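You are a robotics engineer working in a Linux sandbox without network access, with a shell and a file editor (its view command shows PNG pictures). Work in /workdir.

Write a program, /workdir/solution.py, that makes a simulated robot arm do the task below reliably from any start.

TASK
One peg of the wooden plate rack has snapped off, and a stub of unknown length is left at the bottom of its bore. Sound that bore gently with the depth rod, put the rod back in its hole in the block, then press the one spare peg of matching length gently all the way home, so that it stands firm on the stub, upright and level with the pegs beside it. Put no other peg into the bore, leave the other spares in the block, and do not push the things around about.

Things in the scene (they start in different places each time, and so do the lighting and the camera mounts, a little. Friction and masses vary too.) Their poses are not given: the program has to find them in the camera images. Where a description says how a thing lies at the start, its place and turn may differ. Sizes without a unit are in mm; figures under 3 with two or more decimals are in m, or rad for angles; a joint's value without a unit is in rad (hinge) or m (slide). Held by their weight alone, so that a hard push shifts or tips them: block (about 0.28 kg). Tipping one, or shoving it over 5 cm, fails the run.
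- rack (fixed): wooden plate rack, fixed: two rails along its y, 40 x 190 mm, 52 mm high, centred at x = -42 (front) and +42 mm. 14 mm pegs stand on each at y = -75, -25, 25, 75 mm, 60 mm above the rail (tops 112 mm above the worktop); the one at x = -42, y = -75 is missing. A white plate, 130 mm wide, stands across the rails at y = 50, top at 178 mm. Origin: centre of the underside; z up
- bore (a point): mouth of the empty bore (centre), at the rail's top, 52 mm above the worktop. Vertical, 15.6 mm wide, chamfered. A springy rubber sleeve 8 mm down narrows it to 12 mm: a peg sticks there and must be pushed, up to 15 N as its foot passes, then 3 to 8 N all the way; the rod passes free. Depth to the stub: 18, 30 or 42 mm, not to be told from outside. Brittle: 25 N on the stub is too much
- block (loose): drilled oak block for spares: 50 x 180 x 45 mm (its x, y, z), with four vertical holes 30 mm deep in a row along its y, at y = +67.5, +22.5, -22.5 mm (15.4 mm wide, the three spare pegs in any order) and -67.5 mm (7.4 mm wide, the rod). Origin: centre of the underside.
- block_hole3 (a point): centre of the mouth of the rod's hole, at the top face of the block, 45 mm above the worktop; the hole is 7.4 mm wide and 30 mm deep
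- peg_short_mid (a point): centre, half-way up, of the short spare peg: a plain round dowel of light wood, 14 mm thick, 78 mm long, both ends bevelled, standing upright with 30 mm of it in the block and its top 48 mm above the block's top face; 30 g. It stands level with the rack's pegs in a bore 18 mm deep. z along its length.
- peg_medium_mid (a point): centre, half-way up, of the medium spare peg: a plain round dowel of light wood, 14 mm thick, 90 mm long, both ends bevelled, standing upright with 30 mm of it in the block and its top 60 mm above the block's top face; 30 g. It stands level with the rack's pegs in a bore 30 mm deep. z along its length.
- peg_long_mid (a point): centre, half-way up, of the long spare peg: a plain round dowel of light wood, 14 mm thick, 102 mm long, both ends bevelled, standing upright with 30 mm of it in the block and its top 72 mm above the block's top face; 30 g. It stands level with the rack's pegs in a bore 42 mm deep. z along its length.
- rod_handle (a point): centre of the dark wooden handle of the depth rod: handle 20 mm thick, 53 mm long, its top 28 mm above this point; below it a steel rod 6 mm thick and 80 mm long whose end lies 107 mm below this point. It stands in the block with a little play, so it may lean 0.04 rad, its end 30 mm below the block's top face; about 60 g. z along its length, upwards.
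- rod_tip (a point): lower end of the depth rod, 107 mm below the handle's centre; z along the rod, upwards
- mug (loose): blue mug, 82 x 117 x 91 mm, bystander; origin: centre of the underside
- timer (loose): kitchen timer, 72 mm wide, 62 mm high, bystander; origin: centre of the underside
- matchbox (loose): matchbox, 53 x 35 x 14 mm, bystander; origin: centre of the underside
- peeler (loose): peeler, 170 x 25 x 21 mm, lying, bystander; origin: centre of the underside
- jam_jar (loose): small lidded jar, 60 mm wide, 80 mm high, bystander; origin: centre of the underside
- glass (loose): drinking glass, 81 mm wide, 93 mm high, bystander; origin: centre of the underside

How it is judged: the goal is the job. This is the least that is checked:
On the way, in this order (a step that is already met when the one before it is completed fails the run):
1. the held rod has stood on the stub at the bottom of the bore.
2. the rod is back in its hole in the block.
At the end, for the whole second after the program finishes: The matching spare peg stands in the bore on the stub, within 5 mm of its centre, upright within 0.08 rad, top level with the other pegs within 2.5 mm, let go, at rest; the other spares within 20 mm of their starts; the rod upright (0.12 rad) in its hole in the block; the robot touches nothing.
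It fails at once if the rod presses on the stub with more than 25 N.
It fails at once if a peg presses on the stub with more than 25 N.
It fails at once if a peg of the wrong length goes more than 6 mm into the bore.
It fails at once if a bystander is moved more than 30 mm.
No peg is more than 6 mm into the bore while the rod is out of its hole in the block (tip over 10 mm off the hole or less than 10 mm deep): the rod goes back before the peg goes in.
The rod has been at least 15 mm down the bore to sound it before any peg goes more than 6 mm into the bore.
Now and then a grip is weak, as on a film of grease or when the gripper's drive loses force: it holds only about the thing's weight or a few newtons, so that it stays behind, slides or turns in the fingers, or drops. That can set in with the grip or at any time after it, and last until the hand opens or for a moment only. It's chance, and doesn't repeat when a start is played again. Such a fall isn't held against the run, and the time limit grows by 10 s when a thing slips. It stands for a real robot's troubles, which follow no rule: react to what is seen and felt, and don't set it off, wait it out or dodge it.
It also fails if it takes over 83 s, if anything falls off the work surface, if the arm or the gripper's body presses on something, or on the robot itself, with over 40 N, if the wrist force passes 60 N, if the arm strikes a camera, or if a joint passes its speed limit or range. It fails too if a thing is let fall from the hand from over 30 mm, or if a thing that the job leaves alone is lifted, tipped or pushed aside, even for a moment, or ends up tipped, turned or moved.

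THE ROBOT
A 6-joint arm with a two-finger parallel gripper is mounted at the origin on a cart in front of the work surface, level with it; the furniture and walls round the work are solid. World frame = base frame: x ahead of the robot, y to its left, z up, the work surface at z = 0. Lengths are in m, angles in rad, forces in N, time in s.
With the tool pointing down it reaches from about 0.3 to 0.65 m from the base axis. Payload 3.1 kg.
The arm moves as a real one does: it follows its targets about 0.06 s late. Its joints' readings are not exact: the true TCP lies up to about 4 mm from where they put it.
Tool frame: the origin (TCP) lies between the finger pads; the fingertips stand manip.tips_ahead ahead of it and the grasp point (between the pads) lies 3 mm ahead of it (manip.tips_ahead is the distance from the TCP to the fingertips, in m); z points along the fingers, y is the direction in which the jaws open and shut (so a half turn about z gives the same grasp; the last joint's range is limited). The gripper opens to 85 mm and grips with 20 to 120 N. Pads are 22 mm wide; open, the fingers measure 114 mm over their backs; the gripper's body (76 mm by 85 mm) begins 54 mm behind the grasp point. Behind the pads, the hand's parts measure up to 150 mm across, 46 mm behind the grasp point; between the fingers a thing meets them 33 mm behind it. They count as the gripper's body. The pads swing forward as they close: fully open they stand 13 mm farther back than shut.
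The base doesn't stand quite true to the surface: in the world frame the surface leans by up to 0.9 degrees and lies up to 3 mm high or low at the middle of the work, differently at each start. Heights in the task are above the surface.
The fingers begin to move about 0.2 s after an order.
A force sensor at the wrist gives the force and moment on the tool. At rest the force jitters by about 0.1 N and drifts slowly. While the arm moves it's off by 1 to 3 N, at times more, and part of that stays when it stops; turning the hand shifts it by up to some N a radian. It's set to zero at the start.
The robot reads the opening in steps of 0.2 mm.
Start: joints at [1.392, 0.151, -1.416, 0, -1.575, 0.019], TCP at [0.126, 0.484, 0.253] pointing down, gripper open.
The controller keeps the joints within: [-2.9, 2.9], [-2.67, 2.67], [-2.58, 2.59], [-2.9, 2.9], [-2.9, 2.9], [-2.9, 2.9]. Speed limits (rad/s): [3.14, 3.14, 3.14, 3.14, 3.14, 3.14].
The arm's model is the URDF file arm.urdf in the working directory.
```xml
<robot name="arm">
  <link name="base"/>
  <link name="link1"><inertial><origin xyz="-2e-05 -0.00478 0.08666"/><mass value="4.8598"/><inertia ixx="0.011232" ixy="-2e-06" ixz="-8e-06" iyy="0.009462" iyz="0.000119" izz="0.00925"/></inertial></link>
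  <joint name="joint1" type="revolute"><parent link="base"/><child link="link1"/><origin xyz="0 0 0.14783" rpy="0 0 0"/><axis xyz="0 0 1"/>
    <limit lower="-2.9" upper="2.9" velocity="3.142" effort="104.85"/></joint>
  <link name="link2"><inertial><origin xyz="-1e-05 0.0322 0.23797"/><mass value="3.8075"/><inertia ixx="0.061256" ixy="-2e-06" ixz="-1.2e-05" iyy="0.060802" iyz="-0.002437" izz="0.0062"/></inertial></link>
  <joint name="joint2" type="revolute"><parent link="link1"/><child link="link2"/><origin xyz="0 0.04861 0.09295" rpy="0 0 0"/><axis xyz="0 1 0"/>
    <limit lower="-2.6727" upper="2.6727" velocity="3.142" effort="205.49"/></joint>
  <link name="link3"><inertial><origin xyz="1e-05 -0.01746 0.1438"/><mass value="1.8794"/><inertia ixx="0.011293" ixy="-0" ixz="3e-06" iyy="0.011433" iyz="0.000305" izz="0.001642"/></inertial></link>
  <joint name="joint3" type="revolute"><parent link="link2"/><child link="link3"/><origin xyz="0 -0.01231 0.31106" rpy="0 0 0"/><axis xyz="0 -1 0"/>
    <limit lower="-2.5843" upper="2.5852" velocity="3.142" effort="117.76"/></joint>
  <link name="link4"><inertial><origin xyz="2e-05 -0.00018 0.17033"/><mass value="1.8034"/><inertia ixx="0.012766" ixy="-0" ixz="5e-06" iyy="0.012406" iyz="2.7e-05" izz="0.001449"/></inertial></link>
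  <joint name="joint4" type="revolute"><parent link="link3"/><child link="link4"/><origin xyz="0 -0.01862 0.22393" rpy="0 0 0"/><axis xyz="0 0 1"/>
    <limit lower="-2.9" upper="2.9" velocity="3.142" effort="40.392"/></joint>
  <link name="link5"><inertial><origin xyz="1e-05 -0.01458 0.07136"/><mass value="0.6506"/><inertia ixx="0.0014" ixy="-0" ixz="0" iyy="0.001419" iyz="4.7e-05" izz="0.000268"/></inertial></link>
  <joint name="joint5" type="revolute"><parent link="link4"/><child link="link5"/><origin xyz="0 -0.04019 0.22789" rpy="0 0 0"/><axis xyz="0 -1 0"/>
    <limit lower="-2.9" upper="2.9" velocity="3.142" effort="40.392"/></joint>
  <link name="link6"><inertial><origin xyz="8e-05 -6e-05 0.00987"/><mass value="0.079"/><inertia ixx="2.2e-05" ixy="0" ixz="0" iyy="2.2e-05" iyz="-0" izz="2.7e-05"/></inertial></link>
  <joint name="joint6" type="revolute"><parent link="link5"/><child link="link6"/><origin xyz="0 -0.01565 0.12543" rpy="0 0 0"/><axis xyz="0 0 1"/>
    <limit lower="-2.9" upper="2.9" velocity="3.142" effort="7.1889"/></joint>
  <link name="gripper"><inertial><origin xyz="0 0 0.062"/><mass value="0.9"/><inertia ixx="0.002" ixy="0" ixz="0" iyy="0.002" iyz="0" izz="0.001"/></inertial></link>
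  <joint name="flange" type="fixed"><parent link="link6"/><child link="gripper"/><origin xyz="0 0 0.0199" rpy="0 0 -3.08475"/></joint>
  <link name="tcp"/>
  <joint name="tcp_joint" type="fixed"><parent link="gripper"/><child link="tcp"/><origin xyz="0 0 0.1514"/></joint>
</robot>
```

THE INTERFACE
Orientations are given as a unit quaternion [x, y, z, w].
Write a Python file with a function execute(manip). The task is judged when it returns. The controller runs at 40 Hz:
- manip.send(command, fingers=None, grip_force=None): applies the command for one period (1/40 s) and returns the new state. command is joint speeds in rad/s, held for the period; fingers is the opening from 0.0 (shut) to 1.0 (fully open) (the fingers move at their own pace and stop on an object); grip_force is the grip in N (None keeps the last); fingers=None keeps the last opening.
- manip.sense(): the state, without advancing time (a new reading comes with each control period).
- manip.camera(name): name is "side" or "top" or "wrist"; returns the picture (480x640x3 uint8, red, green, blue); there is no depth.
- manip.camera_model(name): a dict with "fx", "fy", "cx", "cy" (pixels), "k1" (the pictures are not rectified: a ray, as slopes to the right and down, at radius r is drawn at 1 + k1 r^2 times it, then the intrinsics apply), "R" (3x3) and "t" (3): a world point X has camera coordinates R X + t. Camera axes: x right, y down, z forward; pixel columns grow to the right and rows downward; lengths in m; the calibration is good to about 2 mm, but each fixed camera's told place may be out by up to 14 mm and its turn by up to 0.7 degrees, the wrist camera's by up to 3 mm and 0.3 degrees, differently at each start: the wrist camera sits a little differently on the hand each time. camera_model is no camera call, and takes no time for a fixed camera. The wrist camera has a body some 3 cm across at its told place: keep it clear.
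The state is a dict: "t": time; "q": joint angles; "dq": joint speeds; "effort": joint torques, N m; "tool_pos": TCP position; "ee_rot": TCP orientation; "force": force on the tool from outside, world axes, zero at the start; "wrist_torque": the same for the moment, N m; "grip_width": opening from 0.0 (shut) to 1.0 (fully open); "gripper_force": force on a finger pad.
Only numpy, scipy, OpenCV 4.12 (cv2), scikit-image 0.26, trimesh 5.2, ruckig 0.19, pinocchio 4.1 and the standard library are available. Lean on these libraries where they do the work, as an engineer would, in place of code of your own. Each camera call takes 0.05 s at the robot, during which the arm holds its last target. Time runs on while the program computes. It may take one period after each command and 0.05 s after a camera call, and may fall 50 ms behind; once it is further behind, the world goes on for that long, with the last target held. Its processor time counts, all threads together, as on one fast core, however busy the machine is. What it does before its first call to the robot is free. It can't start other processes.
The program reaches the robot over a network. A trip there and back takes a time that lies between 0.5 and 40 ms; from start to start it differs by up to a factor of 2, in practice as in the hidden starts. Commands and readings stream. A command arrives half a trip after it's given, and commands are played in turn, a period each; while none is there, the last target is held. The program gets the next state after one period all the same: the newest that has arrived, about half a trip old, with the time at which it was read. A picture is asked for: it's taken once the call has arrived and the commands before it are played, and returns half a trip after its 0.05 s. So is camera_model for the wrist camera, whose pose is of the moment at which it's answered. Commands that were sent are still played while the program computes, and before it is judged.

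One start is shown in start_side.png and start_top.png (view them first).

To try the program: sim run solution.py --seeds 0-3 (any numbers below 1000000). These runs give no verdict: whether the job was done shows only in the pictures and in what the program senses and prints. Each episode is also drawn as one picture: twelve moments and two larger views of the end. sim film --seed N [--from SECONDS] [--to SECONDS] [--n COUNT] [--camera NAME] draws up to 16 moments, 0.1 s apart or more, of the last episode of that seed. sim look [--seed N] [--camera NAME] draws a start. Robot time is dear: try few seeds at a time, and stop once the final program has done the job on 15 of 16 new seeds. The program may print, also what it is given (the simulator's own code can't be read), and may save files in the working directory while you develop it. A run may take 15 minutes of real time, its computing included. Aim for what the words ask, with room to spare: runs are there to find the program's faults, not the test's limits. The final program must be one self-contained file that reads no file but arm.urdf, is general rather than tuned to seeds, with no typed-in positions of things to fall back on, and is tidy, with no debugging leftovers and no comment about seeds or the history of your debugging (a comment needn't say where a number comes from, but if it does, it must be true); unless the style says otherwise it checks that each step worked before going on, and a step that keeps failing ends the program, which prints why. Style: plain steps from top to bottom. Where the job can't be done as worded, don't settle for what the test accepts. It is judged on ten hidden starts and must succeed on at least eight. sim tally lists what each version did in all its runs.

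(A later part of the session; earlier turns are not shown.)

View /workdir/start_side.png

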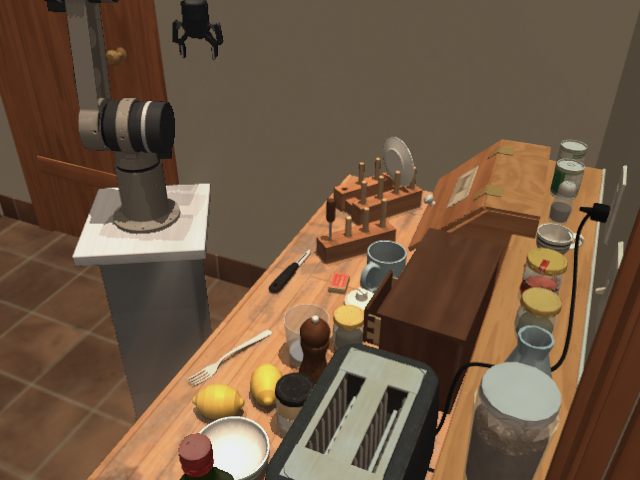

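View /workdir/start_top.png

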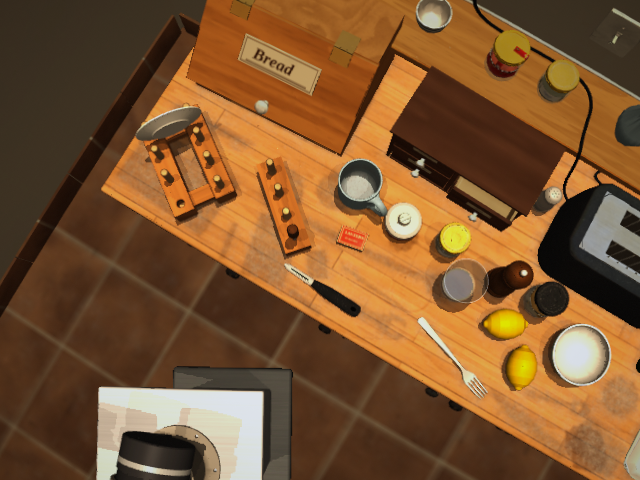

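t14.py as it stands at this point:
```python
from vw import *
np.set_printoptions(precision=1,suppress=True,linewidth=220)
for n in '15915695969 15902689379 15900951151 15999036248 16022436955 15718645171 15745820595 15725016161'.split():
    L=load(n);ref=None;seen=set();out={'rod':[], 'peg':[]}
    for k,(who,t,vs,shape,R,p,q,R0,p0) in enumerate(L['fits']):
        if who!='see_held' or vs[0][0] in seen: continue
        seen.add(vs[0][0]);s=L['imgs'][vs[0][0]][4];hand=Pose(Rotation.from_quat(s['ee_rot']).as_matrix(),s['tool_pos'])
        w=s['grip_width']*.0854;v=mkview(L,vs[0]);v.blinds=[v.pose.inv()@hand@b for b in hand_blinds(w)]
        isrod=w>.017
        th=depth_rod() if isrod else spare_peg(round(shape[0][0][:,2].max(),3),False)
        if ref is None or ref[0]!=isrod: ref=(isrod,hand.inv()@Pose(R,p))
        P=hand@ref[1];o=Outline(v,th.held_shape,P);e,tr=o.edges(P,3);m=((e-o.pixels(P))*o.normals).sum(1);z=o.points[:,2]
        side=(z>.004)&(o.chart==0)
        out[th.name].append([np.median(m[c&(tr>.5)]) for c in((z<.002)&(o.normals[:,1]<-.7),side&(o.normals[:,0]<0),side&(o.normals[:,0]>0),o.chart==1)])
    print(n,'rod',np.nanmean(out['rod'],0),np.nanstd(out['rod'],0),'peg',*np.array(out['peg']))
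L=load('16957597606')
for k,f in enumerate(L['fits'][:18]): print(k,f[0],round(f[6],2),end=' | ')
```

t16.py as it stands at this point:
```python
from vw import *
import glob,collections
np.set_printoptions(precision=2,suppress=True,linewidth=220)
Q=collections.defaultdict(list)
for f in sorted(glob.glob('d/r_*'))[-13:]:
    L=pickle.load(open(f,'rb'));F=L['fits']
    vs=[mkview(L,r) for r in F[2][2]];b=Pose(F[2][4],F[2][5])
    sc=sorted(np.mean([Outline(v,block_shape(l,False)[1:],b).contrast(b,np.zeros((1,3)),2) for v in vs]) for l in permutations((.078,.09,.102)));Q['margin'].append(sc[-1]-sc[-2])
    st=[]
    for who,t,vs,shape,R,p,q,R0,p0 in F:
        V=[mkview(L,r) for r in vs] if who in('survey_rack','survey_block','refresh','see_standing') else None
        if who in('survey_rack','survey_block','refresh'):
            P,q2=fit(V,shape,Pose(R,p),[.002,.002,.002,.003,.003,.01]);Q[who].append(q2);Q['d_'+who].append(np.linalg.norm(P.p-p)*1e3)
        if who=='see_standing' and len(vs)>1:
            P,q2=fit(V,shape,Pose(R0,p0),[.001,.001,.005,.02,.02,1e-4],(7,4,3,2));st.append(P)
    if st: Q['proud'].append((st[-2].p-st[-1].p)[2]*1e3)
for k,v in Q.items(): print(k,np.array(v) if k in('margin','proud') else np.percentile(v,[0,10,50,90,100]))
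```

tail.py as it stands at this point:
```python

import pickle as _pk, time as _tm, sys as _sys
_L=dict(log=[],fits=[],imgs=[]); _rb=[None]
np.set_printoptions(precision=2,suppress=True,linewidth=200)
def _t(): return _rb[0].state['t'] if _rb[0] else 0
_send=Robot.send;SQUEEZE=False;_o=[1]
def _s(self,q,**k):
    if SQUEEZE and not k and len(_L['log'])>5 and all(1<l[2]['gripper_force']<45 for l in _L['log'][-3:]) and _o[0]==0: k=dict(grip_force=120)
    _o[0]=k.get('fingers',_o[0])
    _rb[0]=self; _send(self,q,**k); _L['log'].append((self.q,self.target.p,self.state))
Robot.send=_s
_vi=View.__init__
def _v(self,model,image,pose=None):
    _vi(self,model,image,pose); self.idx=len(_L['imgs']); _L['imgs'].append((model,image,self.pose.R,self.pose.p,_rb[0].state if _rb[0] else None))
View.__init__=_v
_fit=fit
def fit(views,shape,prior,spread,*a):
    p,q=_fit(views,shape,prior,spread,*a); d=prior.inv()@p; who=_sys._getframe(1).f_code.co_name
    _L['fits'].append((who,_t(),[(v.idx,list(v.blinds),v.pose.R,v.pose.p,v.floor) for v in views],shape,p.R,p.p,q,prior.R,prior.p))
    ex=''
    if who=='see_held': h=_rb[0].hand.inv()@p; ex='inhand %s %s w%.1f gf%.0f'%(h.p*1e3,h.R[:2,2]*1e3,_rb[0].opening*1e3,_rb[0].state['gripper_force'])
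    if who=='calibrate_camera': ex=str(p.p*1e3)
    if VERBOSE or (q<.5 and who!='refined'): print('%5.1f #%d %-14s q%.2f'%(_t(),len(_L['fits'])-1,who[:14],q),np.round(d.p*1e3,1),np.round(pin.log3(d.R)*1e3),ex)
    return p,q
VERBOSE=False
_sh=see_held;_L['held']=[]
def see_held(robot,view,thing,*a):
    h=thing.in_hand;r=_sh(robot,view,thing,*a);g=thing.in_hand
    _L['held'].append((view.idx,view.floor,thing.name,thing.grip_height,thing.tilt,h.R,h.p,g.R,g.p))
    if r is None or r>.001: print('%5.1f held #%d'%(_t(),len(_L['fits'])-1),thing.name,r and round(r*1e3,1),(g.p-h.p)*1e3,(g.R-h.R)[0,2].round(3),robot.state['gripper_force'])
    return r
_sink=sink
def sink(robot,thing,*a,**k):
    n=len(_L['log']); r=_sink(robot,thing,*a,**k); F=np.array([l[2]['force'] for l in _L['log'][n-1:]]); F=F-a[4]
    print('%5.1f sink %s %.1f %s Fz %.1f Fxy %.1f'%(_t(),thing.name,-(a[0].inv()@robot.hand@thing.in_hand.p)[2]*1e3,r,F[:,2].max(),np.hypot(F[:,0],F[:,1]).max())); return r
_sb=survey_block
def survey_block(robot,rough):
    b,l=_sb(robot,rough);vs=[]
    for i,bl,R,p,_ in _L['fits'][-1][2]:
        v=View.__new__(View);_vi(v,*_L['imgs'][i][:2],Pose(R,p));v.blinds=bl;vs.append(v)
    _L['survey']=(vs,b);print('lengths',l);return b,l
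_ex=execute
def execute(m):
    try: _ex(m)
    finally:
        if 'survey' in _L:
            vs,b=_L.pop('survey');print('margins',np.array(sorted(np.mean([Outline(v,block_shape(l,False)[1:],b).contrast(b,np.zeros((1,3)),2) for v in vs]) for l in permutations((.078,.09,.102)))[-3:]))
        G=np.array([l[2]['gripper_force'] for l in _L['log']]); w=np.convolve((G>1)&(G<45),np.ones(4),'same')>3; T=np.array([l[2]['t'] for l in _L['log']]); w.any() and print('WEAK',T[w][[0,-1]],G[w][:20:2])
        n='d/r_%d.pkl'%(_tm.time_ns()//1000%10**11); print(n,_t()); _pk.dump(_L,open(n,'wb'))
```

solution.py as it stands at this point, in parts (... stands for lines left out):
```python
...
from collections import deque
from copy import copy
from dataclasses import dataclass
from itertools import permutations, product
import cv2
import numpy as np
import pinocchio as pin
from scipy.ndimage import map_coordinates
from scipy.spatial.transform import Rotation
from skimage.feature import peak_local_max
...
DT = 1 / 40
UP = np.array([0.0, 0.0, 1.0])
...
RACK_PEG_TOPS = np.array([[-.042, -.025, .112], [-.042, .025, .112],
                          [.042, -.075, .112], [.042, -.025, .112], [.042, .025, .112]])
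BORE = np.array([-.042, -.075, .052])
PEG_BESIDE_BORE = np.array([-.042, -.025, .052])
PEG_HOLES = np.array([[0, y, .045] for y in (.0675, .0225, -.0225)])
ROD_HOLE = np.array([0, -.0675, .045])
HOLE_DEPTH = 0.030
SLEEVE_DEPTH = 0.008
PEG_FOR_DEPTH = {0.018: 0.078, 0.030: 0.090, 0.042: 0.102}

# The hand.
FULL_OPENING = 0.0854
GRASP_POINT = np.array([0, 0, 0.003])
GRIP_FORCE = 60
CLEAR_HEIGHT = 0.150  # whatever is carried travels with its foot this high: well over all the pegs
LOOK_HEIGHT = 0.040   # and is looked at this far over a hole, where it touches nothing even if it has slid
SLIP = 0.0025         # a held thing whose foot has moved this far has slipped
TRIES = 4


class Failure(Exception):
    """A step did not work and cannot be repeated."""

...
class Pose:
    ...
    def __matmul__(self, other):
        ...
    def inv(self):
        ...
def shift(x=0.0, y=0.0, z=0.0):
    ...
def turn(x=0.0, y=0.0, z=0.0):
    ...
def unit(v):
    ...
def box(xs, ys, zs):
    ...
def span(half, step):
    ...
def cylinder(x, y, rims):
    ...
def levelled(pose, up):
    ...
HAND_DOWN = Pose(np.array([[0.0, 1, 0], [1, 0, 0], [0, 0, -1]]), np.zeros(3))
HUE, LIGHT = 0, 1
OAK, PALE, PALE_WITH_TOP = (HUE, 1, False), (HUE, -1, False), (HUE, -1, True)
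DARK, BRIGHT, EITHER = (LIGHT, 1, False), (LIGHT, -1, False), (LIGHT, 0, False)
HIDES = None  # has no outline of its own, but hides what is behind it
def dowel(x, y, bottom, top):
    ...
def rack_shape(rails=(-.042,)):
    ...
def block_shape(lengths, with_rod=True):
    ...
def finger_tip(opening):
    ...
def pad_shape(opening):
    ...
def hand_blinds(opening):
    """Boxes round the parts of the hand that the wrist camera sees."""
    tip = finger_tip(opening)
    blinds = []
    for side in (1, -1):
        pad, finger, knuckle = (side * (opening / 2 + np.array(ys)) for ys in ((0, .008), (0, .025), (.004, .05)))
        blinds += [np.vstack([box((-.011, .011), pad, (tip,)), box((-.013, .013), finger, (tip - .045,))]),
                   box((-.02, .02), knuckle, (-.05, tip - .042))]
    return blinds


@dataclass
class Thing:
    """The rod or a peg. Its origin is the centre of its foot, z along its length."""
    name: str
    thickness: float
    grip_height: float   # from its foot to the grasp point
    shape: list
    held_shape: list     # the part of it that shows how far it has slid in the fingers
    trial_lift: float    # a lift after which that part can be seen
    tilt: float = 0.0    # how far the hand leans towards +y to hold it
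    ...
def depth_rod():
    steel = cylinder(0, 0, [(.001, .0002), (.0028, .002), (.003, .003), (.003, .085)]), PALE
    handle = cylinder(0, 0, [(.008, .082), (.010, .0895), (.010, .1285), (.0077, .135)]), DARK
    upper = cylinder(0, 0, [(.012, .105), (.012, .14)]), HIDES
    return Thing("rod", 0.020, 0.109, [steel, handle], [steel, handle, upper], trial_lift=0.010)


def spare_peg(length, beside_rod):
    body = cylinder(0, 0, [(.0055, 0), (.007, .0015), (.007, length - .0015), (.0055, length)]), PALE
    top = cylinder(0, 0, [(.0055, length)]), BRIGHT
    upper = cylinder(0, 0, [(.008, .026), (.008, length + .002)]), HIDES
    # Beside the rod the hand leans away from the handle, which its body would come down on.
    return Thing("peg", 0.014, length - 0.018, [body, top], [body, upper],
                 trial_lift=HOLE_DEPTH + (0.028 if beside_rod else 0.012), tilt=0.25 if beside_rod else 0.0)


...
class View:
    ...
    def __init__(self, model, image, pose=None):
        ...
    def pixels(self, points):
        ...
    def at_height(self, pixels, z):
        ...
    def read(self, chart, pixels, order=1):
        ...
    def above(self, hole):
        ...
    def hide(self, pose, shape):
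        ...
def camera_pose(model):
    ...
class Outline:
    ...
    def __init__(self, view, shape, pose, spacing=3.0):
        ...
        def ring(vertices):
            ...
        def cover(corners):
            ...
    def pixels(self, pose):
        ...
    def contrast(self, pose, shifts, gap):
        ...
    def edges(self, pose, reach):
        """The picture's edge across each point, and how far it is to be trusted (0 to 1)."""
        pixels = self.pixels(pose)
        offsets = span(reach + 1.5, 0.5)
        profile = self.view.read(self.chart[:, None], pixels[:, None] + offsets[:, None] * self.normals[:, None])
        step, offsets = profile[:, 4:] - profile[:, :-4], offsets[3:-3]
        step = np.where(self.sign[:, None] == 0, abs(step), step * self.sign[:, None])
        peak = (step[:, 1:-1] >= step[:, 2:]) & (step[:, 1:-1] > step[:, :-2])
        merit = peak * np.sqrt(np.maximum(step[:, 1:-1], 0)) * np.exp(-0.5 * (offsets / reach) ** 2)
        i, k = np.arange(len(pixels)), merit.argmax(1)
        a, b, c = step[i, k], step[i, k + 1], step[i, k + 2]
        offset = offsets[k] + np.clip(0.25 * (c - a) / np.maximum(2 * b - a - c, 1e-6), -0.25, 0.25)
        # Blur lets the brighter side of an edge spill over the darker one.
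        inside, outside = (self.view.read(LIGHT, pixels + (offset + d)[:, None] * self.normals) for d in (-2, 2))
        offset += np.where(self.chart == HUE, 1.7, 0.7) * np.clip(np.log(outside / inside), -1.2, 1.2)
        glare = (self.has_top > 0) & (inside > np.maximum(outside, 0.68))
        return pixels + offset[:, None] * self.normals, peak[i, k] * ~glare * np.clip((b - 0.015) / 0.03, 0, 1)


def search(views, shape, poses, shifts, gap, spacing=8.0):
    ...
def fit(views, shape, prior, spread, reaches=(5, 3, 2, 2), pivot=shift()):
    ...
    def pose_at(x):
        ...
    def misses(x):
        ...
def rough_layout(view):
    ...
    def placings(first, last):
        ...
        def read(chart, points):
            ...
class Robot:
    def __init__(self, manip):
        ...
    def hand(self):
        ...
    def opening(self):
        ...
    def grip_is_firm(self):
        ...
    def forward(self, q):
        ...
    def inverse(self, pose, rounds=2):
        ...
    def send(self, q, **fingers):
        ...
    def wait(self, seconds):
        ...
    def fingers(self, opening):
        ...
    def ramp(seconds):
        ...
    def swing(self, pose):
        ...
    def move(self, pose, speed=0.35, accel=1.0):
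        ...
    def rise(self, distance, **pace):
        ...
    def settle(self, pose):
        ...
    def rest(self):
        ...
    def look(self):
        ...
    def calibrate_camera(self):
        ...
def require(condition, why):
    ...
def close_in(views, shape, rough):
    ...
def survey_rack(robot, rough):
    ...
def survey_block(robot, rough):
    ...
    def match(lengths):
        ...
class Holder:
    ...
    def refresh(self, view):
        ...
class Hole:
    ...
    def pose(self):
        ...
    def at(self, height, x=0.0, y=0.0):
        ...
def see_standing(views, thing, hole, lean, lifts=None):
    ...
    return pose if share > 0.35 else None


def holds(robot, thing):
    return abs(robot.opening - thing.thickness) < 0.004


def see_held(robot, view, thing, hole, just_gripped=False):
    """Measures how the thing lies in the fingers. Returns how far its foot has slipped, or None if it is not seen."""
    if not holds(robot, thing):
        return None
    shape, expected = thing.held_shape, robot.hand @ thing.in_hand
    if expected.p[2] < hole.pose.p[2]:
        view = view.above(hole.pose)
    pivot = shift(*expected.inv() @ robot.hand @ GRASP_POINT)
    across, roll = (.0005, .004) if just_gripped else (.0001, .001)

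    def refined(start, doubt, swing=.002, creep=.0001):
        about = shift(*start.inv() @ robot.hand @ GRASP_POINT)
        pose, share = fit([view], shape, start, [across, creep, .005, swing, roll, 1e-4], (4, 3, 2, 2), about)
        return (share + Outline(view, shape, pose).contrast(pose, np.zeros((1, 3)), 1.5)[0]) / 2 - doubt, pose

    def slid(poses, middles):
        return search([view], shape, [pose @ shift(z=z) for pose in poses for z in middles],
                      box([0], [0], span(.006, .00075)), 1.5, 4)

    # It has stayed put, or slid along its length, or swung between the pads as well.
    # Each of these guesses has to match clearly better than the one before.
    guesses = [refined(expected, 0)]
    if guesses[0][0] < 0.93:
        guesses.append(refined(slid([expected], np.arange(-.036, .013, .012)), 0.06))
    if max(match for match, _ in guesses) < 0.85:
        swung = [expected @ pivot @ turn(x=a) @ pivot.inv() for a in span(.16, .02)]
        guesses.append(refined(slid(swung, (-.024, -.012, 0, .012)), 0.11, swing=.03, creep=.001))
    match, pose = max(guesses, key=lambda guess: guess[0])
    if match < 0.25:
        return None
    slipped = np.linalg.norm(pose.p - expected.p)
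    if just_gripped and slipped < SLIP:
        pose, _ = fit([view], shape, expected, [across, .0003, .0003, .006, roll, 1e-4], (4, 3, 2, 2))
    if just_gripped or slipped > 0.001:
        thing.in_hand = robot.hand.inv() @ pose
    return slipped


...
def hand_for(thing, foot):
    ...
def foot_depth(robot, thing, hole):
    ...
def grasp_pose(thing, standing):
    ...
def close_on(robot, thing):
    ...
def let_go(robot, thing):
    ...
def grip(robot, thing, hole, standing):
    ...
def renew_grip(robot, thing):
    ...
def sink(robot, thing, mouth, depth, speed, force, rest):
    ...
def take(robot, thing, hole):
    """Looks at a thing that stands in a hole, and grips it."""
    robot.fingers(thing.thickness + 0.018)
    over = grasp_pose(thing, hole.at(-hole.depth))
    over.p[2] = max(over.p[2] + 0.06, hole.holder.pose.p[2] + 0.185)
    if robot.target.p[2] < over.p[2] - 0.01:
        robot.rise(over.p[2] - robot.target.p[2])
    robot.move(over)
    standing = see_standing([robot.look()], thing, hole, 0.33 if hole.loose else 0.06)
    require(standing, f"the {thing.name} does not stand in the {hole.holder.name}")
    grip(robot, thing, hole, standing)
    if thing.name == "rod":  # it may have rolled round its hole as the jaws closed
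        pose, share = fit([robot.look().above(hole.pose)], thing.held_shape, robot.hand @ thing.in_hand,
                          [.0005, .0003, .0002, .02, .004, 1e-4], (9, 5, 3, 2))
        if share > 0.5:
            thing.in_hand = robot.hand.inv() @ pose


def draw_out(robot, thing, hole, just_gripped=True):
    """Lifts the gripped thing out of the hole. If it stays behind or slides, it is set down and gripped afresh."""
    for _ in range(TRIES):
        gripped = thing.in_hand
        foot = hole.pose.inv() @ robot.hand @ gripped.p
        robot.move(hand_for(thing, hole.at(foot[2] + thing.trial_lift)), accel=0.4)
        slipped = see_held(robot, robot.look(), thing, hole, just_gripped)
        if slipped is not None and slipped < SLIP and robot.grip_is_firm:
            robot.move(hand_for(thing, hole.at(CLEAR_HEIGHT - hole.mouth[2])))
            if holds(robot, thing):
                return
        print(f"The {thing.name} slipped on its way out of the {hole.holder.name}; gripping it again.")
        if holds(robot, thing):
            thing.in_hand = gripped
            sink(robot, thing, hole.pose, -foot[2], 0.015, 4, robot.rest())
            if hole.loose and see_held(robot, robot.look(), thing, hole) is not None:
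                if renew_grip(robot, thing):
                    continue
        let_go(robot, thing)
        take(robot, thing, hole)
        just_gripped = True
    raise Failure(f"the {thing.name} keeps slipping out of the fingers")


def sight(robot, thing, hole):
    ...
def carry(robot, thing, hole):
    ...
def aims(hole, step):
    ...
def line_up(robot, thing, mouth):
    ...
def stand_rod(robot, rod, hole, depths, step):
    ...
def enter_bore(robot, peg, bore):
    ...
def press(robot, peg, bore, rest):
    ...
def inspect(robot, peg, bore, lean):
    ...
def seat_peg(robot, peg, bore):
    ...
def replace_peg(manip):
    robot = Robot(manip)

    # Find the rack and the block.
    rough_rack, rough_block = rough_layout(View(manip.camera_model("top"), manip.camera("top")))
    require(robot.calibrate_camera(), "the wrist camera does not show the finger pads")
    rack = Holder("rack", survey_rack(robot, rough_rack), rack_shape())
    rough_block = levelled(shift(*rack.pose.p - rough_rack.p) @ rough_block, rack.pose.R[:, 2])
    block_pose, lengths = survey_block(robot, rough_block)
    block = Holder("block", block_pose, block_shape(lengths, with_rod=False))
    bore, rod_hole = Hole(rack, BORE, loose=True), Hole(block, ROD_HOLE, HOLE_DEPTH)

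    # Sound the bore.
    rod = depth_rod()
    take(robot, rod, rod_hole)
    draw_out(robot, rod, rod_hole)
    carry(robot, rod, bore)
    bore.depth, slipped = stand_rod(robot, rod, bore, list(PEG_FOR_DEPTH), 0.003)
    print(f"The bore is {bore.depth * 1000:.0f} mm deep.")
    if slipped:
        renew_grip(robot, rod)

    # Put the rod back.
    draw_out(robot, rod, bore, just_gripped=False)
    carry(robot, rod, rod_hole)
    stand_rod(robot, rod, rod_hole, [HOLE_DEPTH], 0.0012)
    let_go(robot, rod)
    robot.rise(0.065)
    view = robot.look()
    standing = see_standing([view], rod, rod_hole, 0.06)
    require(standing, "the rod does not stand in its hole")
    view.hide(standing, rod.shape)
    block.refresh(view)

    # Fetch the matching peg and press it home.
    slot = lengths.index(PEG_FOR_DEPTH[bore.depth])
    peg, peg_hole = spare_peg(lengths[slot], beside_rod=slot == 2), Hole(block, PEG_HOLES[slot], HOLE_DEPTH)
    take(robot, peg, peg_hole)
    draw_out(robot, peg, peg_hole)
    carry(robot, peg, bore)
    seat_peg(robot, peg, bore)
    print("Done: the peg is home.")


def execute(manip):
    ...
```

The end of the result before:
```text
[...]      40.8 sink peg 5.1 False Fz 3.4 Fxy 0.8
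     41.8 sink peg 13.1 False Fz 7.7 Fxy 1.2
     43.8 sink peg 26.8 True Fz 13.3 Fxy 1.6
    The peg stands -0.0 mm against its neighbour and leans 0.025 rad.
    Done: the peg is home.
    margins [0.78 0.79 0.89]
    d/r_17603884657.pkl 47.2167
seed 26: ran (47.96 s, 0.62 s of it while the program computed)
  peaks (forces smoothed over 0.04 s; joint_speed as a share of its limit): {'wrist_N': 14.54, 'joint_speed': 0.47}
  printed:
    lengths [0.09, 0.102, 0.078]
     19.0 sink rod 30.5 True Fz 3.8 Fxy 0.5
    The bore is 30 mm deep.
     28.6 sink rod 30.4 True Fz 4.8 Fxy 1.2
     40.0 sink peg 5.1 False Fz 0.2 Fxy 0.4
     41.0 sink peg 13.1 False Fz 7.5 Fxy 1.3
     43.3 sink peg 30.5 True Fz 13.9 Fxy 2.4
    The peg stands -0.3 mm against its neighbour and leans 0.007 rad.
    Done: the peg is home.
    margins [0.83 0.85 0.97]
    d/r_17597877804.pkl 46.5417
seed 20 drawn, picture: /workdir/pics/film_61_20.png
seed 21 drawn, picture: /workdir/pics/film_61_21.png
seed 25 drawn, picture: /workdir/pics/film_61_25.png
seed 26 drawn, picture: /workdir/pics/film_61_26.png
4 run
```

```bash
cd /workdir; python t14.py 2>/dev/null | head -8; python - <<'E'
s=open('solution.py').read()
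def rep(a,b,n=1):
    global s
    assert s.count(a)==n,(a,s.count(a))
    s=s.replace(a,b)
rep('''        # Blur lets the brighter side of an edge spill over the darker one.
''','''        # Blur lets the brighter side of an edge spill over the darker one; but the rim of a lit dowel is shaded.
''')
rep('''        offset += np.where(self.chart == HUE, 1.7, 0.7) * np.clip(np.log(outside / inside), -1.2, 1.2)''','''        round_part = (self.chart == HUE) & (self.sign < 0)
        offset += np.where(self.chart == HUE, 1.7, 0.7) * np.clip(np.log(outside / inside), -1.2 * ~round_part, 1.2)''')
rep("SLIP = 0.0025 ","SLIP = 0.003  ")
rep('''    tilt: float = 0.0 ''','''    seen_in_hole: bool   # whether that part can be seen before it is lifted at all
    tilt: float = 0.0 ''')
rep("trial_lift=0.010)","trial_lift=0.010, seen_in_hole=True)")
rep("[body, upper],\n","[body, upper], seen_in_hole=False,\n")
rep('''    if thing.name == "rod":  # it may have rolled round its hole as the jaws closed''','''    if thing.seen_in_hole:  # it may have rolled round its hole as the jaws closed''')
rep("def draw_out(robot, thing, hole, just_gripped=True):","def draw_out(robot, thing, hole):")
rep("thing, hole, just_gripped)\n","thing, hole, first_look=not thing.seen_in_hole)\n")
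rep("        just_gripped = True\n","")
rep("draw_out(robot, rod, bore, just_gripped=False)","draw_out(robot, rod, bore)")
s=s.replace("just_gripped","first_look")
open('solution.py','w').write(s)
t=open('tail.py').read()
t=t.replace("def see_held(robot,view,thing,*a):","def see_held(robot,view,thing,*a,**k):").replace("_sh(robot,view,thing,*a)","_sh(robot,view,thing,*a,**k)")
open('tail.py','w').write(t)
E
python t14.py 2>/dev/null | head -8; python t16.py; sed -n '/^# -* robot/,$p' solution.py
```

```text
15915695969 rod [-0.3 -0.1 -0.4  0. ] [0.1 0.1 0.1 0.1] peg [-0.7  0.  -0.   nan] [-0.6 -0.3 -0.3  nan] [nan -0.  0. nan]
15902689379 rod [ nan -0.3 -0.1 -0. ] [nan 0.1 0.1 0.1] peg [ 0.3 -0.1 -0.1  nan] [ 0.3  0.1 -0.1  nan] [nan 0.3 0.3 nan]
15900951151 rod [-0.1 -0.3 -0.3 -0. ] [0.  0.  0.  0.1] peg [-0.2 -0.1 -0.4  nan] [-0.1  nan -0.5  nan] [ nan  0.7 -0.1  nan]
15999036248 rod [ 0.2 -0.1 -0.   0. ] [0.  0.  0.1 0.1] peg [-1.  -0.1 -0.1  nan] [ 0.   1.4 -0.1  nan] [ nan -0.   0.2  nan]
16022436955 rod [-0.9 -0.4 -0.5 -0. ] [0.  0.1 0.1 0. ] peg [-2.4 -0.4 -0.4  nan] [-1.3 -0.1 -0.5  nan] [ nan -0.1  0.4  nan]
15718645171 rod [-0.3  0.1 -0.   0.1] [0.1 0.5 0.5 0.1] peg [ 0.2 -0.3 -0.1  nan] [0.2 1.  0.  nan]
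15745820595 rod [-0.7 -0.3 -0.1 -0.1] [0.  0.1 0.1 0.1] peg [ 0.4  0.1 -0.   nan] [-0.7  0.6 -0.6  nan] [-0.7  0.7 -0.6  nan]
15725016161 rod [-1.5 -0.4  0.  -0.1] [0.  0.2 0.1 0.1] peg [-0.2 -0.1  0.   nan] [-0.2 -0.2  0.   nan]
15915695969 rod [-0.1 -0.1 -0.4  0. ] [0.1 0.1 0.1 0.1] peg [-0.1  0.  -0.   nan] [-0.5 -0.3 -0.3  nan] [ nan -0.   0.1  nan]
15902689379 rod [ nan -0.1  0.  -0. ] [nan 0.1 0.  0.1] peg [0.9 0.1 0.1 nan] [ 0.5  0.1 -0.1  nan] [nan 0.6 0.5 nan]
15900951151 rod [ 0.3 -0.3 -0.3 -0. ] [0.3 0.  0.  0.1] peg [ 0.1 -0.1 -0.4  nan] [-0.1  nan -0.5  nan] [nan 0.7 0.1 nan]
15999036248 rod [ 0.2 -0.1 -0.   0. ] [0.  0.  0.1 0.1] peg [-0.6 -0.1 -0.1  nan] [ 0.   1.4 -0.1  nan] [nan 0.  0.6 nan]
16022436955 rod [-0.1 -0.   0.  -0. ] [0.  0.1 0.1 0. ] peg [-1.8 -0.4  0.2  nan] [-1.2 -0.  -0.   nan] [nan 0.4 0.4 nan]
15718645171 rod [0.  0.4 0.3 0.1] [0.2 0.4 0.4 0.1] peg [0.8 0.3 0.4 nan] [0.7 1.  0.3 nan]
15745820595 rod [-0.7 -0.2 -0.1 -0.1] [0.  0.1 0.1 0.1] peg [ 0.7  0.1 -0.   nan] [-0.3  0.6 -0.6  nan] [-0.7  0.7 -0.6  nan]
15725016161 rod [-0.9 -0.3  0.1 -0.1] [0.  0.2 0.1 0.1] peg [ 0.2 -0.1  0.   nan] [-0.2 -0.2  0.   nan]
margin [0.08 0.1  0.07 0.14 0.12 0.09 0.11 0.1  0.1  0.09 0.09 0.12 0.09]
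survey_rack [0.73 0.75 0.85 0.91 0.94]
d_survey_rack [0.01 0.05 0.45 1.24 1.68]
survey_block [0.78 0.81 0.87 0.92 0.94]
d_survey_block [0.03 0.04 0.09 1.43 2.59]
refresh [0.67 0.73 0.87 0.94 0.95]
d_refresh [0.04 0.09 0.33 1.02 1.44]
proud [-0.14  0.83  0.72  1.05  0.82 -1.88 -0.83  0.45  0.59  0.52 -0.04  0.3 ]
# ---------------------------------------------------------------- robot

class Robot:
    def __init__(self, manip):
        self.model = pin.buildModelFromUrdf("arm.urdf")
        self.data = self.model.createData()
        self.tcp = self.model.getFrameId("tcp")
        self.manip = manip
        self.state = manip.sense()
        self.q = np.array(self.state["q"])  # the joint targets
        self.target = self.forward(self.q)
        self.forces = deque([self.state["force"]], maxlen=6)
        self.lens = manip.camera_model("wrist")
        self.mount = self.hand.inv() @ camera_pose(self.lens)

    @property
    def hand(self):
        return Pose(Rotation.from_quat(self.state["ee_rot"]).as_matrix(), np.array(self.state["tool_pos"]))

    @property
    def opening(self):
        return self.state["grip_width"] * FULL_OPENING

    @property
    def grip_is_firm(self):
        return self.state["gripper_force"] > 0.6 * GRIP_FORCE

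    def forward(self, q):
        pin.framesForwardKinematics(self.model, self.data, q)
        return Pose(self.data.oMf[self.tcp].rotation.copy(), self.data.oMf[self.tcp].translation.copy())

    def inverse(self, pose, rounds=2):
        q = self.q
        for _ in range(rounds):
            now = self.forward(q)
            J = pin.computeFrameJacobian(self.model, self.data, q, self.tcp, pin.LOCAL_WORLD_ALIGNED)
            error = np.r_[pose.p - now.p, pin.log3(pose.R @ now.R.T)]
            dq = np.linalg.solve(J.T @ J + 1e-6 * np.eye(6), J.T @ error)
            q = q + dq * min(1.0, 0.3 / (abs(dq).max() + 1e-12))
        if (abs(q) > self.model.upperPositionLimit - 0.05).any():
            raise Failure("a pose is out of the arm's reach")
        return q

    def send(self, q, **fingers):
        speed = np.clip((q - self.q) / DT, -2.5, 2.5)
        self.q = self.q + speed * DT
        self.target = self.forward(self.q)
        self.state = self.manip.send(speed, **fingers)
        self.forces.append(self.state["force"])

    def wait(self, seconds):
        for _ in range(round(seconds / DT)):
            self.send(self.q)

    def fingers(self, opening):
        self.send(self.q, fingers=opening / FULL_OPENING, grip_force=GRIP_FORCE)

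    @staticmethod
    def ramp(seconds):
        s = np.linspace(0, 1, int(np.ceil(seconds / DT)) + 1)[1:]
        return s ** 3 * (10 - 15 * s + 6 * s * s)

    def swing(self, pose):
        """A long move, straight in the joints."""
        start, goal = self.q, self.inverse(pose, 30)
        for s in self.ramp(max(1.0, 1.25 * abs(goal - start).max())):
            self.send(start + s * (goal - start))

    def move(self, pose, speed=0.35, accel=1.0):
        """A straight move of the hand through free space; it backs off and gives up if it meets anything."""
        start, rest, way = self.target, np.mean(self.forces, 0), []
        spin = pin.log3(pose.R @ start.R.T)
        length = max(np.linalg.norm(pose.p - start.p), 0.2 * np.linalg.norm(spin))
        for s in self.ramp(max(1.875 * length / speed, np.sqrt(5.8 * length / accel), 0.15)):
            way.append(self.q)
            self.send(self.inverse(Pose(pin.exp3(s * spin) @ start.R, start.p + s * (pose.p - start.p))))
            if np.linalg.norm(self.state["force"] - rest) > 18:
                for q in way[:-9:-1]:
                    self.send(q)
                raise Failure("the hand met something on its way")

    def rise(self, distance, **pace):
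        self.move(shift(z=distance) @ self.target, **pace)

    def settle(self, pose):
        """Takes up the joints' slack, so that the hand's readings come to the pose."""
        self.wait(0.15)
        for _ in range(24):
            error = pose.p - self.hand.p
            if np.linalg.norm(error) < 0.0003:
                break
            self.send(self.inverse(shift(*3.5 * DT * error) @ self.target))

    def rest(self):
        """The force reading of the still hand."""
        self.wait(0.15)
        return np.mean(self.forces, 0)

    def look(self):
        self.wait(0.3)
        image = self.manip.camera("wrist")
        self.state = self.manip.sense()
        view = View(self.lens, image, self.hand @ self.mount)
        view.blinds = [self.mount.inv() @ blind for blind in hand_blinds(self.opening)]
        return view

    def calibrate_camera(self):
        """Finds how the wrist camera sits on the hand, from where it sees the finger pads."""
        view = View(self.lens, self.manip.camera("wrist"), self.mount)
        pads = pad_shape(self.opening)
        seen = search([view], pads, [shift()], box(span(.005, .0005), span(.005, .0005), span(.006, .0015)), 1.5, 4)
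        seen, share = fit([view], pads, seen, [.005, .005, .005, .002, .002, .002], (3, 2, 2))
        if share < 0.6:
            return False
        self.mount = seen.inv() @ self.mount
        return True


# ---------------------------------------------------------------- finding things

def require(condition, why):
    if not condition:
        raise Failure(why)


def close_in(views, shape, rough):
    """From the top camera's rough pose to within a millimetre or two."""
    wide, fine = span(.039, .003), span(.003, .0015)
    pose = search(views[:1], shape, [rough @ turn(z=a) for a in span(.06, .03)], box(wide, wide, [0]), 4, 16)
    return search(views, shape, [pose @ turn(z=a) for a in span(.015, .015)], box(fine, fine, span(.009, .003)), 2.5)


def survey_rack(robot, rough):
    robot.swing(rough @ shift(-.020, -.075, .24) @ HAND_DOWN)
    views = [robot.look()]
    rack = close_in(views, rack_shape((-.042, .042)), rough)
    robot.move(rack @ shift(.025, -.095, .22) @ HAND_DOWN)
    views.append(robot.look())
    rack, share = fit(views, rack_shape(), rack, [.01, .01, .005, .015, .015, .05], (6, 4, 3, 2, 2))
    require(share > 0.4, "the wrist camera does not find the rack")
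    return rack


def survey_block(robot, rough):
    """The block's pose, and the lengths of the pegs in its holes."""
    robot.move(rough @ shift(.025, -.02, .23) @ HAND_DOWN)
    views = [robot.look()]
    block = close_in(views, block_shape([.09] * 3), rough)
    for place in ((.022, .04, .21), (.012, -.062, .20)):
        robot.move(block @ shift(*place) @ HAND_DOWN)
        views.append(robot.look())
    spread = [.01, .01, .005, .003, .003, .05]
    block, _ = fit(views, block_shape([.09] * 3), block, spread)

    def match(lengths):
        pegs = block_shape(lengths, with_rod=False)[1:]
        return np.mean([Outline(view, pegs, block).contrast(block, np.zeros((1, 3)), 2) for view in views])

    runner_up, lengths = sorted(permutations(PEG_FOR_DEPTH.values()), key=match)[-2:]
    block, share = fit(views, block_shape(lengths), block, spread)
    require(share > 0.5, "the wrist camera does not find the block")
    require(match(lengths) > match(runner_up) + 0.02, "the lengths of the spare pegs cannot be told apart")
    return block, list(lengths)


@dataclass
class Holder:
    """The rack or the block, as last seen."""
    name: str
    pose: Pose
    shape: list

    def refresh(self, view):
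        """Corrects the pose from a close picture, if that shows enough of it."""
        pose, share = fit([view], self.shape, self.pose, [.002, .002, .0005, .001, .001, .01], (6, 4, 2, 2))
        if share > 0.3:
            self.pose = pose


@dataclass
class Hole:
    holder: Holder
    mouth: np.ndarray
    depth: float = None
    loose: bool = False  # too wide to keep the rod upright

    @property
    def pose(self):
        return self.holder.pose @ shift(*self.mouth)

    def at(self, height, x=0.0, y=0.0):
        return self.pose @ shift(x, y, height)


def see_standing(views, thing, hole, lean, lifts=None):
    """The pose of a thing that stands in a hole and leans up to `lean`, or None if it is not there.

    It is taken to rest on the bottom, unless `lifts` gives a range of heights above it.
    """
    views = [view.above(hole.pose) for view in views]
    pivot, leans = hole.depth / 2, span(lean, .03)
    poses = [hole.at(-pivot) @ turn(a, b) @ shift(z=pivot - hole.depth) for a in leans for b in leans]
    pose = search(views, thing.shape, poses, box([0], [0], np.arange(*lifts, .002) if lifts else [0]), 3, 5)
    play = max(.0005, lean * pivot / 2)
    pose, share = fit(views, thing.shape, pose, [play, play, .005 if lifts else .0003, .02, .02, 1e-4], (7, 4, 3, 2))
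    return pose if share > 0.35 else None


def holds(robot, thing):
    return abs(robot.opening - thing.thickness) < 0.004


def see_held(robot, view, thing, hole, first_look=False):
    """Measures how the thing lies in the fingers. Returns how far its foot has slipped, or None if it is not seen."""
    if not holds(robot, thing):
        return None
    shape, expected = thing.held_shape, robot.hand @ thing.in_hand
    if expected.p[2] < hole.pose.p[2]:
        view = view.above(hole.pose)
    pivot = shift(*expected.inv() @ robot.hand @ GRASP_POINT)
    across, roll = (.0005, .004) if first_look else (.0001, .001)

    def refined(start, doubt, swing=.002, creep=.0001):
        about = shift(*start.inv() @ robot.hand @ GRASP_POINT)
        pose, share = fit([view], shape, start, [across, creep, .005, swing, roll, 1e-4], (4, 3, 2, 2), about)
        return (share + Outline(view, shape, pose).contrast(pose, np.zeros((1, 3)), 1.5)[0]) / 2 - doubt, pose

    def slid(poses, middles):
        return search([view], shape, [pose @ shift(z=z) for pose in poses for z in middles],
                      box([0], [0], span(.006, .00075)), 1.5, 4)

    # It has stayed put, or slid along its length, or swung between the pads as well.
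    # Each of these guesses has to match clearly better than the one before.
    guesses = [refined(expected, 0)]
    if guesses[0][0] < 0.93:
        guesses.append(refined(slid([expected], np.arange(-.036, .013, .012)), 0.06))
    if max(match for match, _ in guesses) < 0.85:
        swung = [expected @ pivot @ turn(x=a) @ pivot.inv() for a in span(.16, .02)]
        guesses.append(refined(slid(swung, (-.024, -.012, 0, .012)), 0.11, swing=.03, creep=.001))
    match, pose = max(guesses, key=lambda guess: guess[0])
    if match < 0.25:
        return None
    slipped = np.linalg.norm(pose.p - expected.p)
    if first_look and slipped < SLIP:
        pose, _ = fit([view], shape, expected, [across, .0003, .0003, .006, roll, 1e-4], (4, 3, 2, 2))
    if first_look or slipped > 0.001:
        thing.in_hand = robot.hand.inv() @ pose
    return slipped


# ---------------------------------------------------------------- handling things

def hand_for(thing, foot):
    """The hand's pose that puts the held thing's foot at the pose."""
    return foot @ thing.in_hand.inv()


def foot_depth(robot, thing, hole):
    return -(hole.pose.inv() @ robot.hand @ thing.in_hand.p)[2]


def grasp_pose(thing, standing):
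    return standing @ shift(z=thing.grip_height) @ turn(x=-thing.tilt) @ HAND_DOWN @ shift(*-GRASP_POINT)


def close_on(robot, thing):
    robot.fingers(0)
    robot.wait(0.45)
    for _ in range(20):
        if robot.opening > thing.thickness:
            robot.wait(DT)
    return holds(robot, thing)


def let_go(robot, thing):
    robot.fingers(thing.thickness + 0.011)
    robot.wait(0.45)
    require(robot.opening > thing.thickness + 0.006, "the fingers did not open")


def grip(robot, thing, hole, standing):
    """Grips a standing thing from above. The jaws close about the hole's axis, and so stand it up between them."""
    local = hole.pose.inv() @ standing
    sideways = abs((local @ (thing.grip_height * UP))[0])
    straight = hole.at(local.p[2], y=local.p[1]) @ turn(x=np.arctan2(-local.R[1, 2], local.R[2, 2]))
    pose = grasp_pose(thing, straight)
    robot.fingers(min(thing.thickness + 0.010 + 2 * sideways, FULL_OPENING))
    if np.linalg.norm((pose.p - robot.target.p)[:2]) > 0.008:
        robot.move(shift(z=robot.target.p[2] - pose.p[2]) @ pose)
    robot.move(pose, speed=0.2)
    robot.settle(pose)
    thing.in_hand = robot.hand.inv() @ straight
    require(close_on(robot, thing), f"the fingers did not close on the {thing.name}")


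def renew_grip(robot, thing):
    """Opens and closes again on the spot, too quickly for a standing thing to topple."""
    robot.fingers(thing.thickness + 0.008)
    robot.wait(0.15)
    return close_on(robot, thing)


def sink(robot, thing, mouth, depth, speed, force, rest):
    """Lowers the held thing along a hole's axis until its foot is `depth` down, or it bears `force`.

    Over the mouth it is steered on to the axis; inside it gives way sideways. `rest` is the force reading
    with nothing touched. Returns whether the force stopped it.
    """
    bearing = 0
    for _ in range(round(12 / DT)):
        foot = mouth.inv() @ robot.hand @ thing.in_hand.p
        felt = mouth.R.T @ (robot.state["force"] - rest)
        bearing = bearing + 1 if felt[2] > force else 0
        if bearing >= 2 or -foot[2] > depth:
            return bearing > 0
        if foot[2] > 0:
            sideways = -3 * foot[:2]
        else:
            sideways = np.clip(0.001 * np.sign(felt[:2]) * np.maximum(abs(felt[:2]) - 0.6, 0), -0.004, 0.004)
        down = speed if felt[2] < 1.2 else np.clip(0.001 * (force + 1 - felt[2]), 0, speed)
        robot.send(robot.inverse(shift(*mouth.R @ np.r_[sideways, -down] * DT) @ robot.target))
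    raise Failure(f"the {thing.name} makes no headway")


def take(robot, thing, hole):
    """Looks at a thing that stands in a hole, and grips it."""
    robot.fingers(thing.thickness + 0.018)
    over = grasp_pose(thing, hole.at(-hole.depth))
    over.p[2] = max(over.p[2] + 0.06, hole.holder.pose.p[2] + 0.185)
    if robot.target.p[2] < over.p[2] - 0.01:
        robot.rise(over.p[2] - robot.target.p[2])
    robot.move(over)
    standing = see_standing([robot.look()], thing, hole, 0.33 if hole.loose else 0.06)
    require(standing, f"the {thing.name} does not stand in the {hole.holder.name}")
    grip(robot, thing, hole, standing)
    if thing.seen_in_hole:  # it may have rolled round its hole as the jaws closed
        pose, share = fit([robot.look().above(hole.pose)], thing.held_shape, robot.hand @ thing.in_hand,
                          [.0005, .0003, .0002, .02, .004, 1e-4], (9, 5, 3, 2))
        if share > 0.5:
            thing.in_hand = robot.hand.inv() @ pose


def draw_out(robot, thing, hole):
    """Lifts the gripped thing out of the hole. If it stays behind or slides, it is set down and gripped afresh."""
    for _ in range(TRIES):
        gripped = thing.in_hand
        foot = hole.pose.inv() @ robot.hand @ gripped.p
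        robot.move(hand_for(thing, hole.at(foot[2] + thing.trial_lift)), accel=0.4)
        slipped = see_held(robot, robot.look(), thing, hole, first_look=not thing.seen_in_hole)
        if slipped is not None and slipped < SLIP and robot.grip_is_firm:
            robot.move(hand_for(thing, hole.at(CLEAR_HEIGHT - hole.mouth[2])))
            if holds(robot, thing):
                return
        print(f"The {thing.name} slipped on its way out of the {hole.holder.name}; gripping it again.")
        if holds(robot, thing):
            thing.in_hand = gripped
            sink(robot, thing, hole.pose, -foot[2], 0.015, 4, robot.rest())
            if hole.loose and see_held(robot, robot.look(), thing, hole) is not None:
                if renew_grip(robot, thing):
                    continue
        let_go(robot, thing)
        take(robot, thing, hole)
    raise Failure(f"the {thing.name} keeps slipping out of the fingers")


def sight(robot, thing, hole):
    """Measures the held thing and the hole under it in one picture."""
    view = robot.look()
    require(holds(robot, thing), f"the {thing.name} has dropped out of the fingers")
    see_held(robot, view, thing, hole)
    view.hide(robot.hand @ thing.in_hand, thing.shape)
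    hole.holder.refresh(view)


def carry(robot, thing, hole):
    robot.move(hand_for(thing, hole.at(CLEAR_HEIGHT - hole.mouth[2])))
    # A leaning hand looks at a slant: it stands further along, so as to see the foot against the wood.
    robot.move(hand_for(thing, hole.at(LOOK_HEIGHT, y=1.5 * thing.tilt * LOOK_HEIGHT)))
    sight(robot, thing, hole)
    robot.move(hand_for(thing, hole.at(0.006)), speed=0.12)


def aims(hole, step):
    """Where to try for a hole: its centre, then round it, first the way in which the camera is least sure."""
    for x, y in ((0, 0), (0, 1), (0, -1), (1, 0), (-1, 0), (0, 2), (0, -2), (1, 1), (-1, -1), (1, -1), (-1, 1)):
        yield hole.at(0, x * step, y * step)


def line_up(robot, thing, mouth):
    """Brings the foot to rest just over the mouth, and returns the force reading there."""
    pose = hand_for(thing, mouth @ shift(z=0.003))
    robot.move(pose)
    robot.settle(pose)
    return robot.rest()


def stand_rod(robot, rod, hole, depths, step):
    """Lowers the rod until it stands on the hole's bottom. Returns which of the depths that is."""
    sight(robot, rod, hole)
    for mouth in aims(hole, step):
        rest = line_up(robot, rod, mouth)
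        stopped = sink(robot, rod, mouth, max(depths) + 0.012, 0.010, 3, rest)
        slipped = see_held(robot, robot.look(), rod, hole)
        require(slipped is not None, "the rod is no longer in the fingers")
        reached = foot_depth(robot, rod, hole)
        depth = min(depths, key=lambda d: abs(d - reached))
        if stopped and abs(depth - reached) < 0.0045:
            return depth, slipped > SLIP or not robot.grip_is_firm
        print(f"The rod stopped {reached * 1000:.1f} mm down; trying again.")
        robot.rise(reached + 0.003, accel=0.4)
    raise Failure(f"the rod does not reach the bottom of the hole in the {hole.holder.name}")


def enter_bore(robot, peg, bore):
    """Brings the peg's foot through the bore's mouth. Returns the force reading from before it touched."""
    for mouth in aims(bore, 0.002):
        rest = line_up(robot, peg, mouth)
        if not sink(robot, peg, mouth, SLEEVE_DEPTH - 0.003, 0.008, 5, rest):
            return rest
        print("The peg stopped at the mouth of the bore; trying again.")
        robot.rise(foot_depth(robot, peg, bore) + 0.003)
    raise Failure("the peg does not enter the bore")


def press(robot, peg, bore, rest):
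    """Pushes the peg through the sleeve, then on until the stub bears it. Returns whether something did."""
    for _ in range(2):
        if foot_depth(robot, peg, bore) > SLEEVE_DEPTH + 0.003:
            break
        stuck = sink(robot, peg, bore.pose, SLEEVE_DEPTH + 0.005, 0.008, 19, rest)
        sliding = (np.mean(robot.forces, 0) - rest)[2] < 2
        if sliding:  # the fingers went on without it: it still stands on the sleeve
            peg.in_hand = peg.in_hand @ shift(z=foot_depth(robot, peg, bore) - SLEEVE_DEPTH)
        if stuck or sliding or not robot.grip_is_firm:
            print("The peg did not pass the sleeve cleanly; gripping it again.")
            require(renew_grip(robot, peg), "the peg is no longer in the fingers")
    stopped = sink(robot, peg, bore.pose, bore.depth + 0.008, 0.008, 13, rest)
    robot.wait(0.2)
    return stopped


def inspect(robot, peg, bore, lean):
    """Where the peg stands, and how far its top is above that of the peg beside it, seen from left and right."""
    height = 0.135
    robot.rise(bore.pose.p[2] + height - robot.target.p[2])
    views = []
    for x in (0, 0.05):
        robot.move(bore.at(height, x, -0.045) @ turn(x=0.2) @ HAND_DOWN)
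        views.append(robot.look())
    standing = see_standing(views, peg, bore, lean, (-0.004, bore.depth - 0.004))
    beside = see_standing(views, peg, Hole(bore.holder, PEG_BESIDE_BORE, bore.depth), 0.03, (-0.004, 0.004))
    require(standing, "the peg does not stand in the bore")
    return standing, (standing.p - (beside or bore.at(-bore.depth)).p) @ bore.pose.R[:, 2]


def seat_peg(robot, peg, bore):
    rest = enter_bore(robot, peg, bore)
    for _ in range(TRIES):
        firm = press(robot, peg, bore, rest)
        let_go(robot, peg)
        standing, proud = inspect(robot, peg, bore, 0.09 if firm else 0.15)
        lean = np.linalg.norm(np.cross(standing.R[:, 2], bore.pose.R[:, 2]))
        print(f"The peg stands {proud * 1000:+.1f} mm against its neighbour and leans {lean:.3f} rad.")
        # Touch tells that it is on the stub; the height, which is good to a millimetre or two, that it was no jam.
        if firm and abs(proud) < 0.004 and lean < 0.055:
            return
        print("It is not firmly home and straight yet; pressing it again.")
        rest = robot.rest()
        grip(robot, peg, bore, standing)
        robot.move(hand_for(peg, bore.at(-foot_depth(robot, peg, bore))))
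    raise Failure("the peg does not go home")


# ---------------------------------------------------------------- the job

def replace_peg(manip):
    robot = Robot(manip)

    # Find the rack and the block.
    rough_rack, rough_block = rough_layout(View(manip.camera_model("top"), manip.camera("top")))
    require(robot.calibrate_camera(), "the wrist camera does not show the finger pads")
    rack = Holder("rack", survey_rack(robot, rough_rack), rack_shape())
    rough_block = levelled(shift(*rack.pose.p - rough_rack.p) @ rough_block, rack.pose.R[:, 2])
    block_pose, lengths = survey_block(robot, rough_block)
    block = Holder("block", block_pose, block_shape(lengths, with_rod=False))
    bore, rod_hole = Hole(rack, BORE, loose=True), Hole(block, ROD_HOLE, HOLE_DEPTH)

    # Sound the bore.
    rod = depth_rod()
    take(robot, rod, rod_hole)
    draw_out(robot, rod, rod_hole)
    carry(robot, rod, bore)
    bore.depth, slipped = stand_rod(robot, rod, bore, list(PEG_FOR_DEPTH), 0.003)
    print(f"The bore is {bore.depth * 1000:.0f} mm deep.")
    if slipped:
        renew_grip(robot, rod)

    # Put the rod back.
    draw_out(robot, rod, bore)
    carry(robot, rod, rod_hole)
    stand_rod(robot, rod, rod_hole, [HOLE_DEPTH], 0.0012)
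    let_go(robot, rod)
    robot.rise(0.065)
    view = robot.look()
    standing = see_standing([view], rod, rod_hole, 0.06)
    require(standing, "the rod does not stand in its hole")
    view.hide(standing, rod.shape)
    block.refresh(view)

    # Fetch the matching peg and press it home.
    slot = lengths.index(PEG_FOR_DEPTH[bore.depth])
    peg, peg_hole = spare_peg(lengths[slot], beside_rod=slot == 2), Hole(block, PEG_HOLES[slot], HOLE_DEPTH)
    take(robot, peg, peg_hole)
    draw_out(robot, peg, peg_hole)
    carry(robot, peg, bore)
    seat_peg(robot, peg, bore)
    print("Done: the peg is home.")


def execute(manip):
    try:
        replace_peg(manip)
    except Failure as failure:
        print("Stopped:", failure)
```

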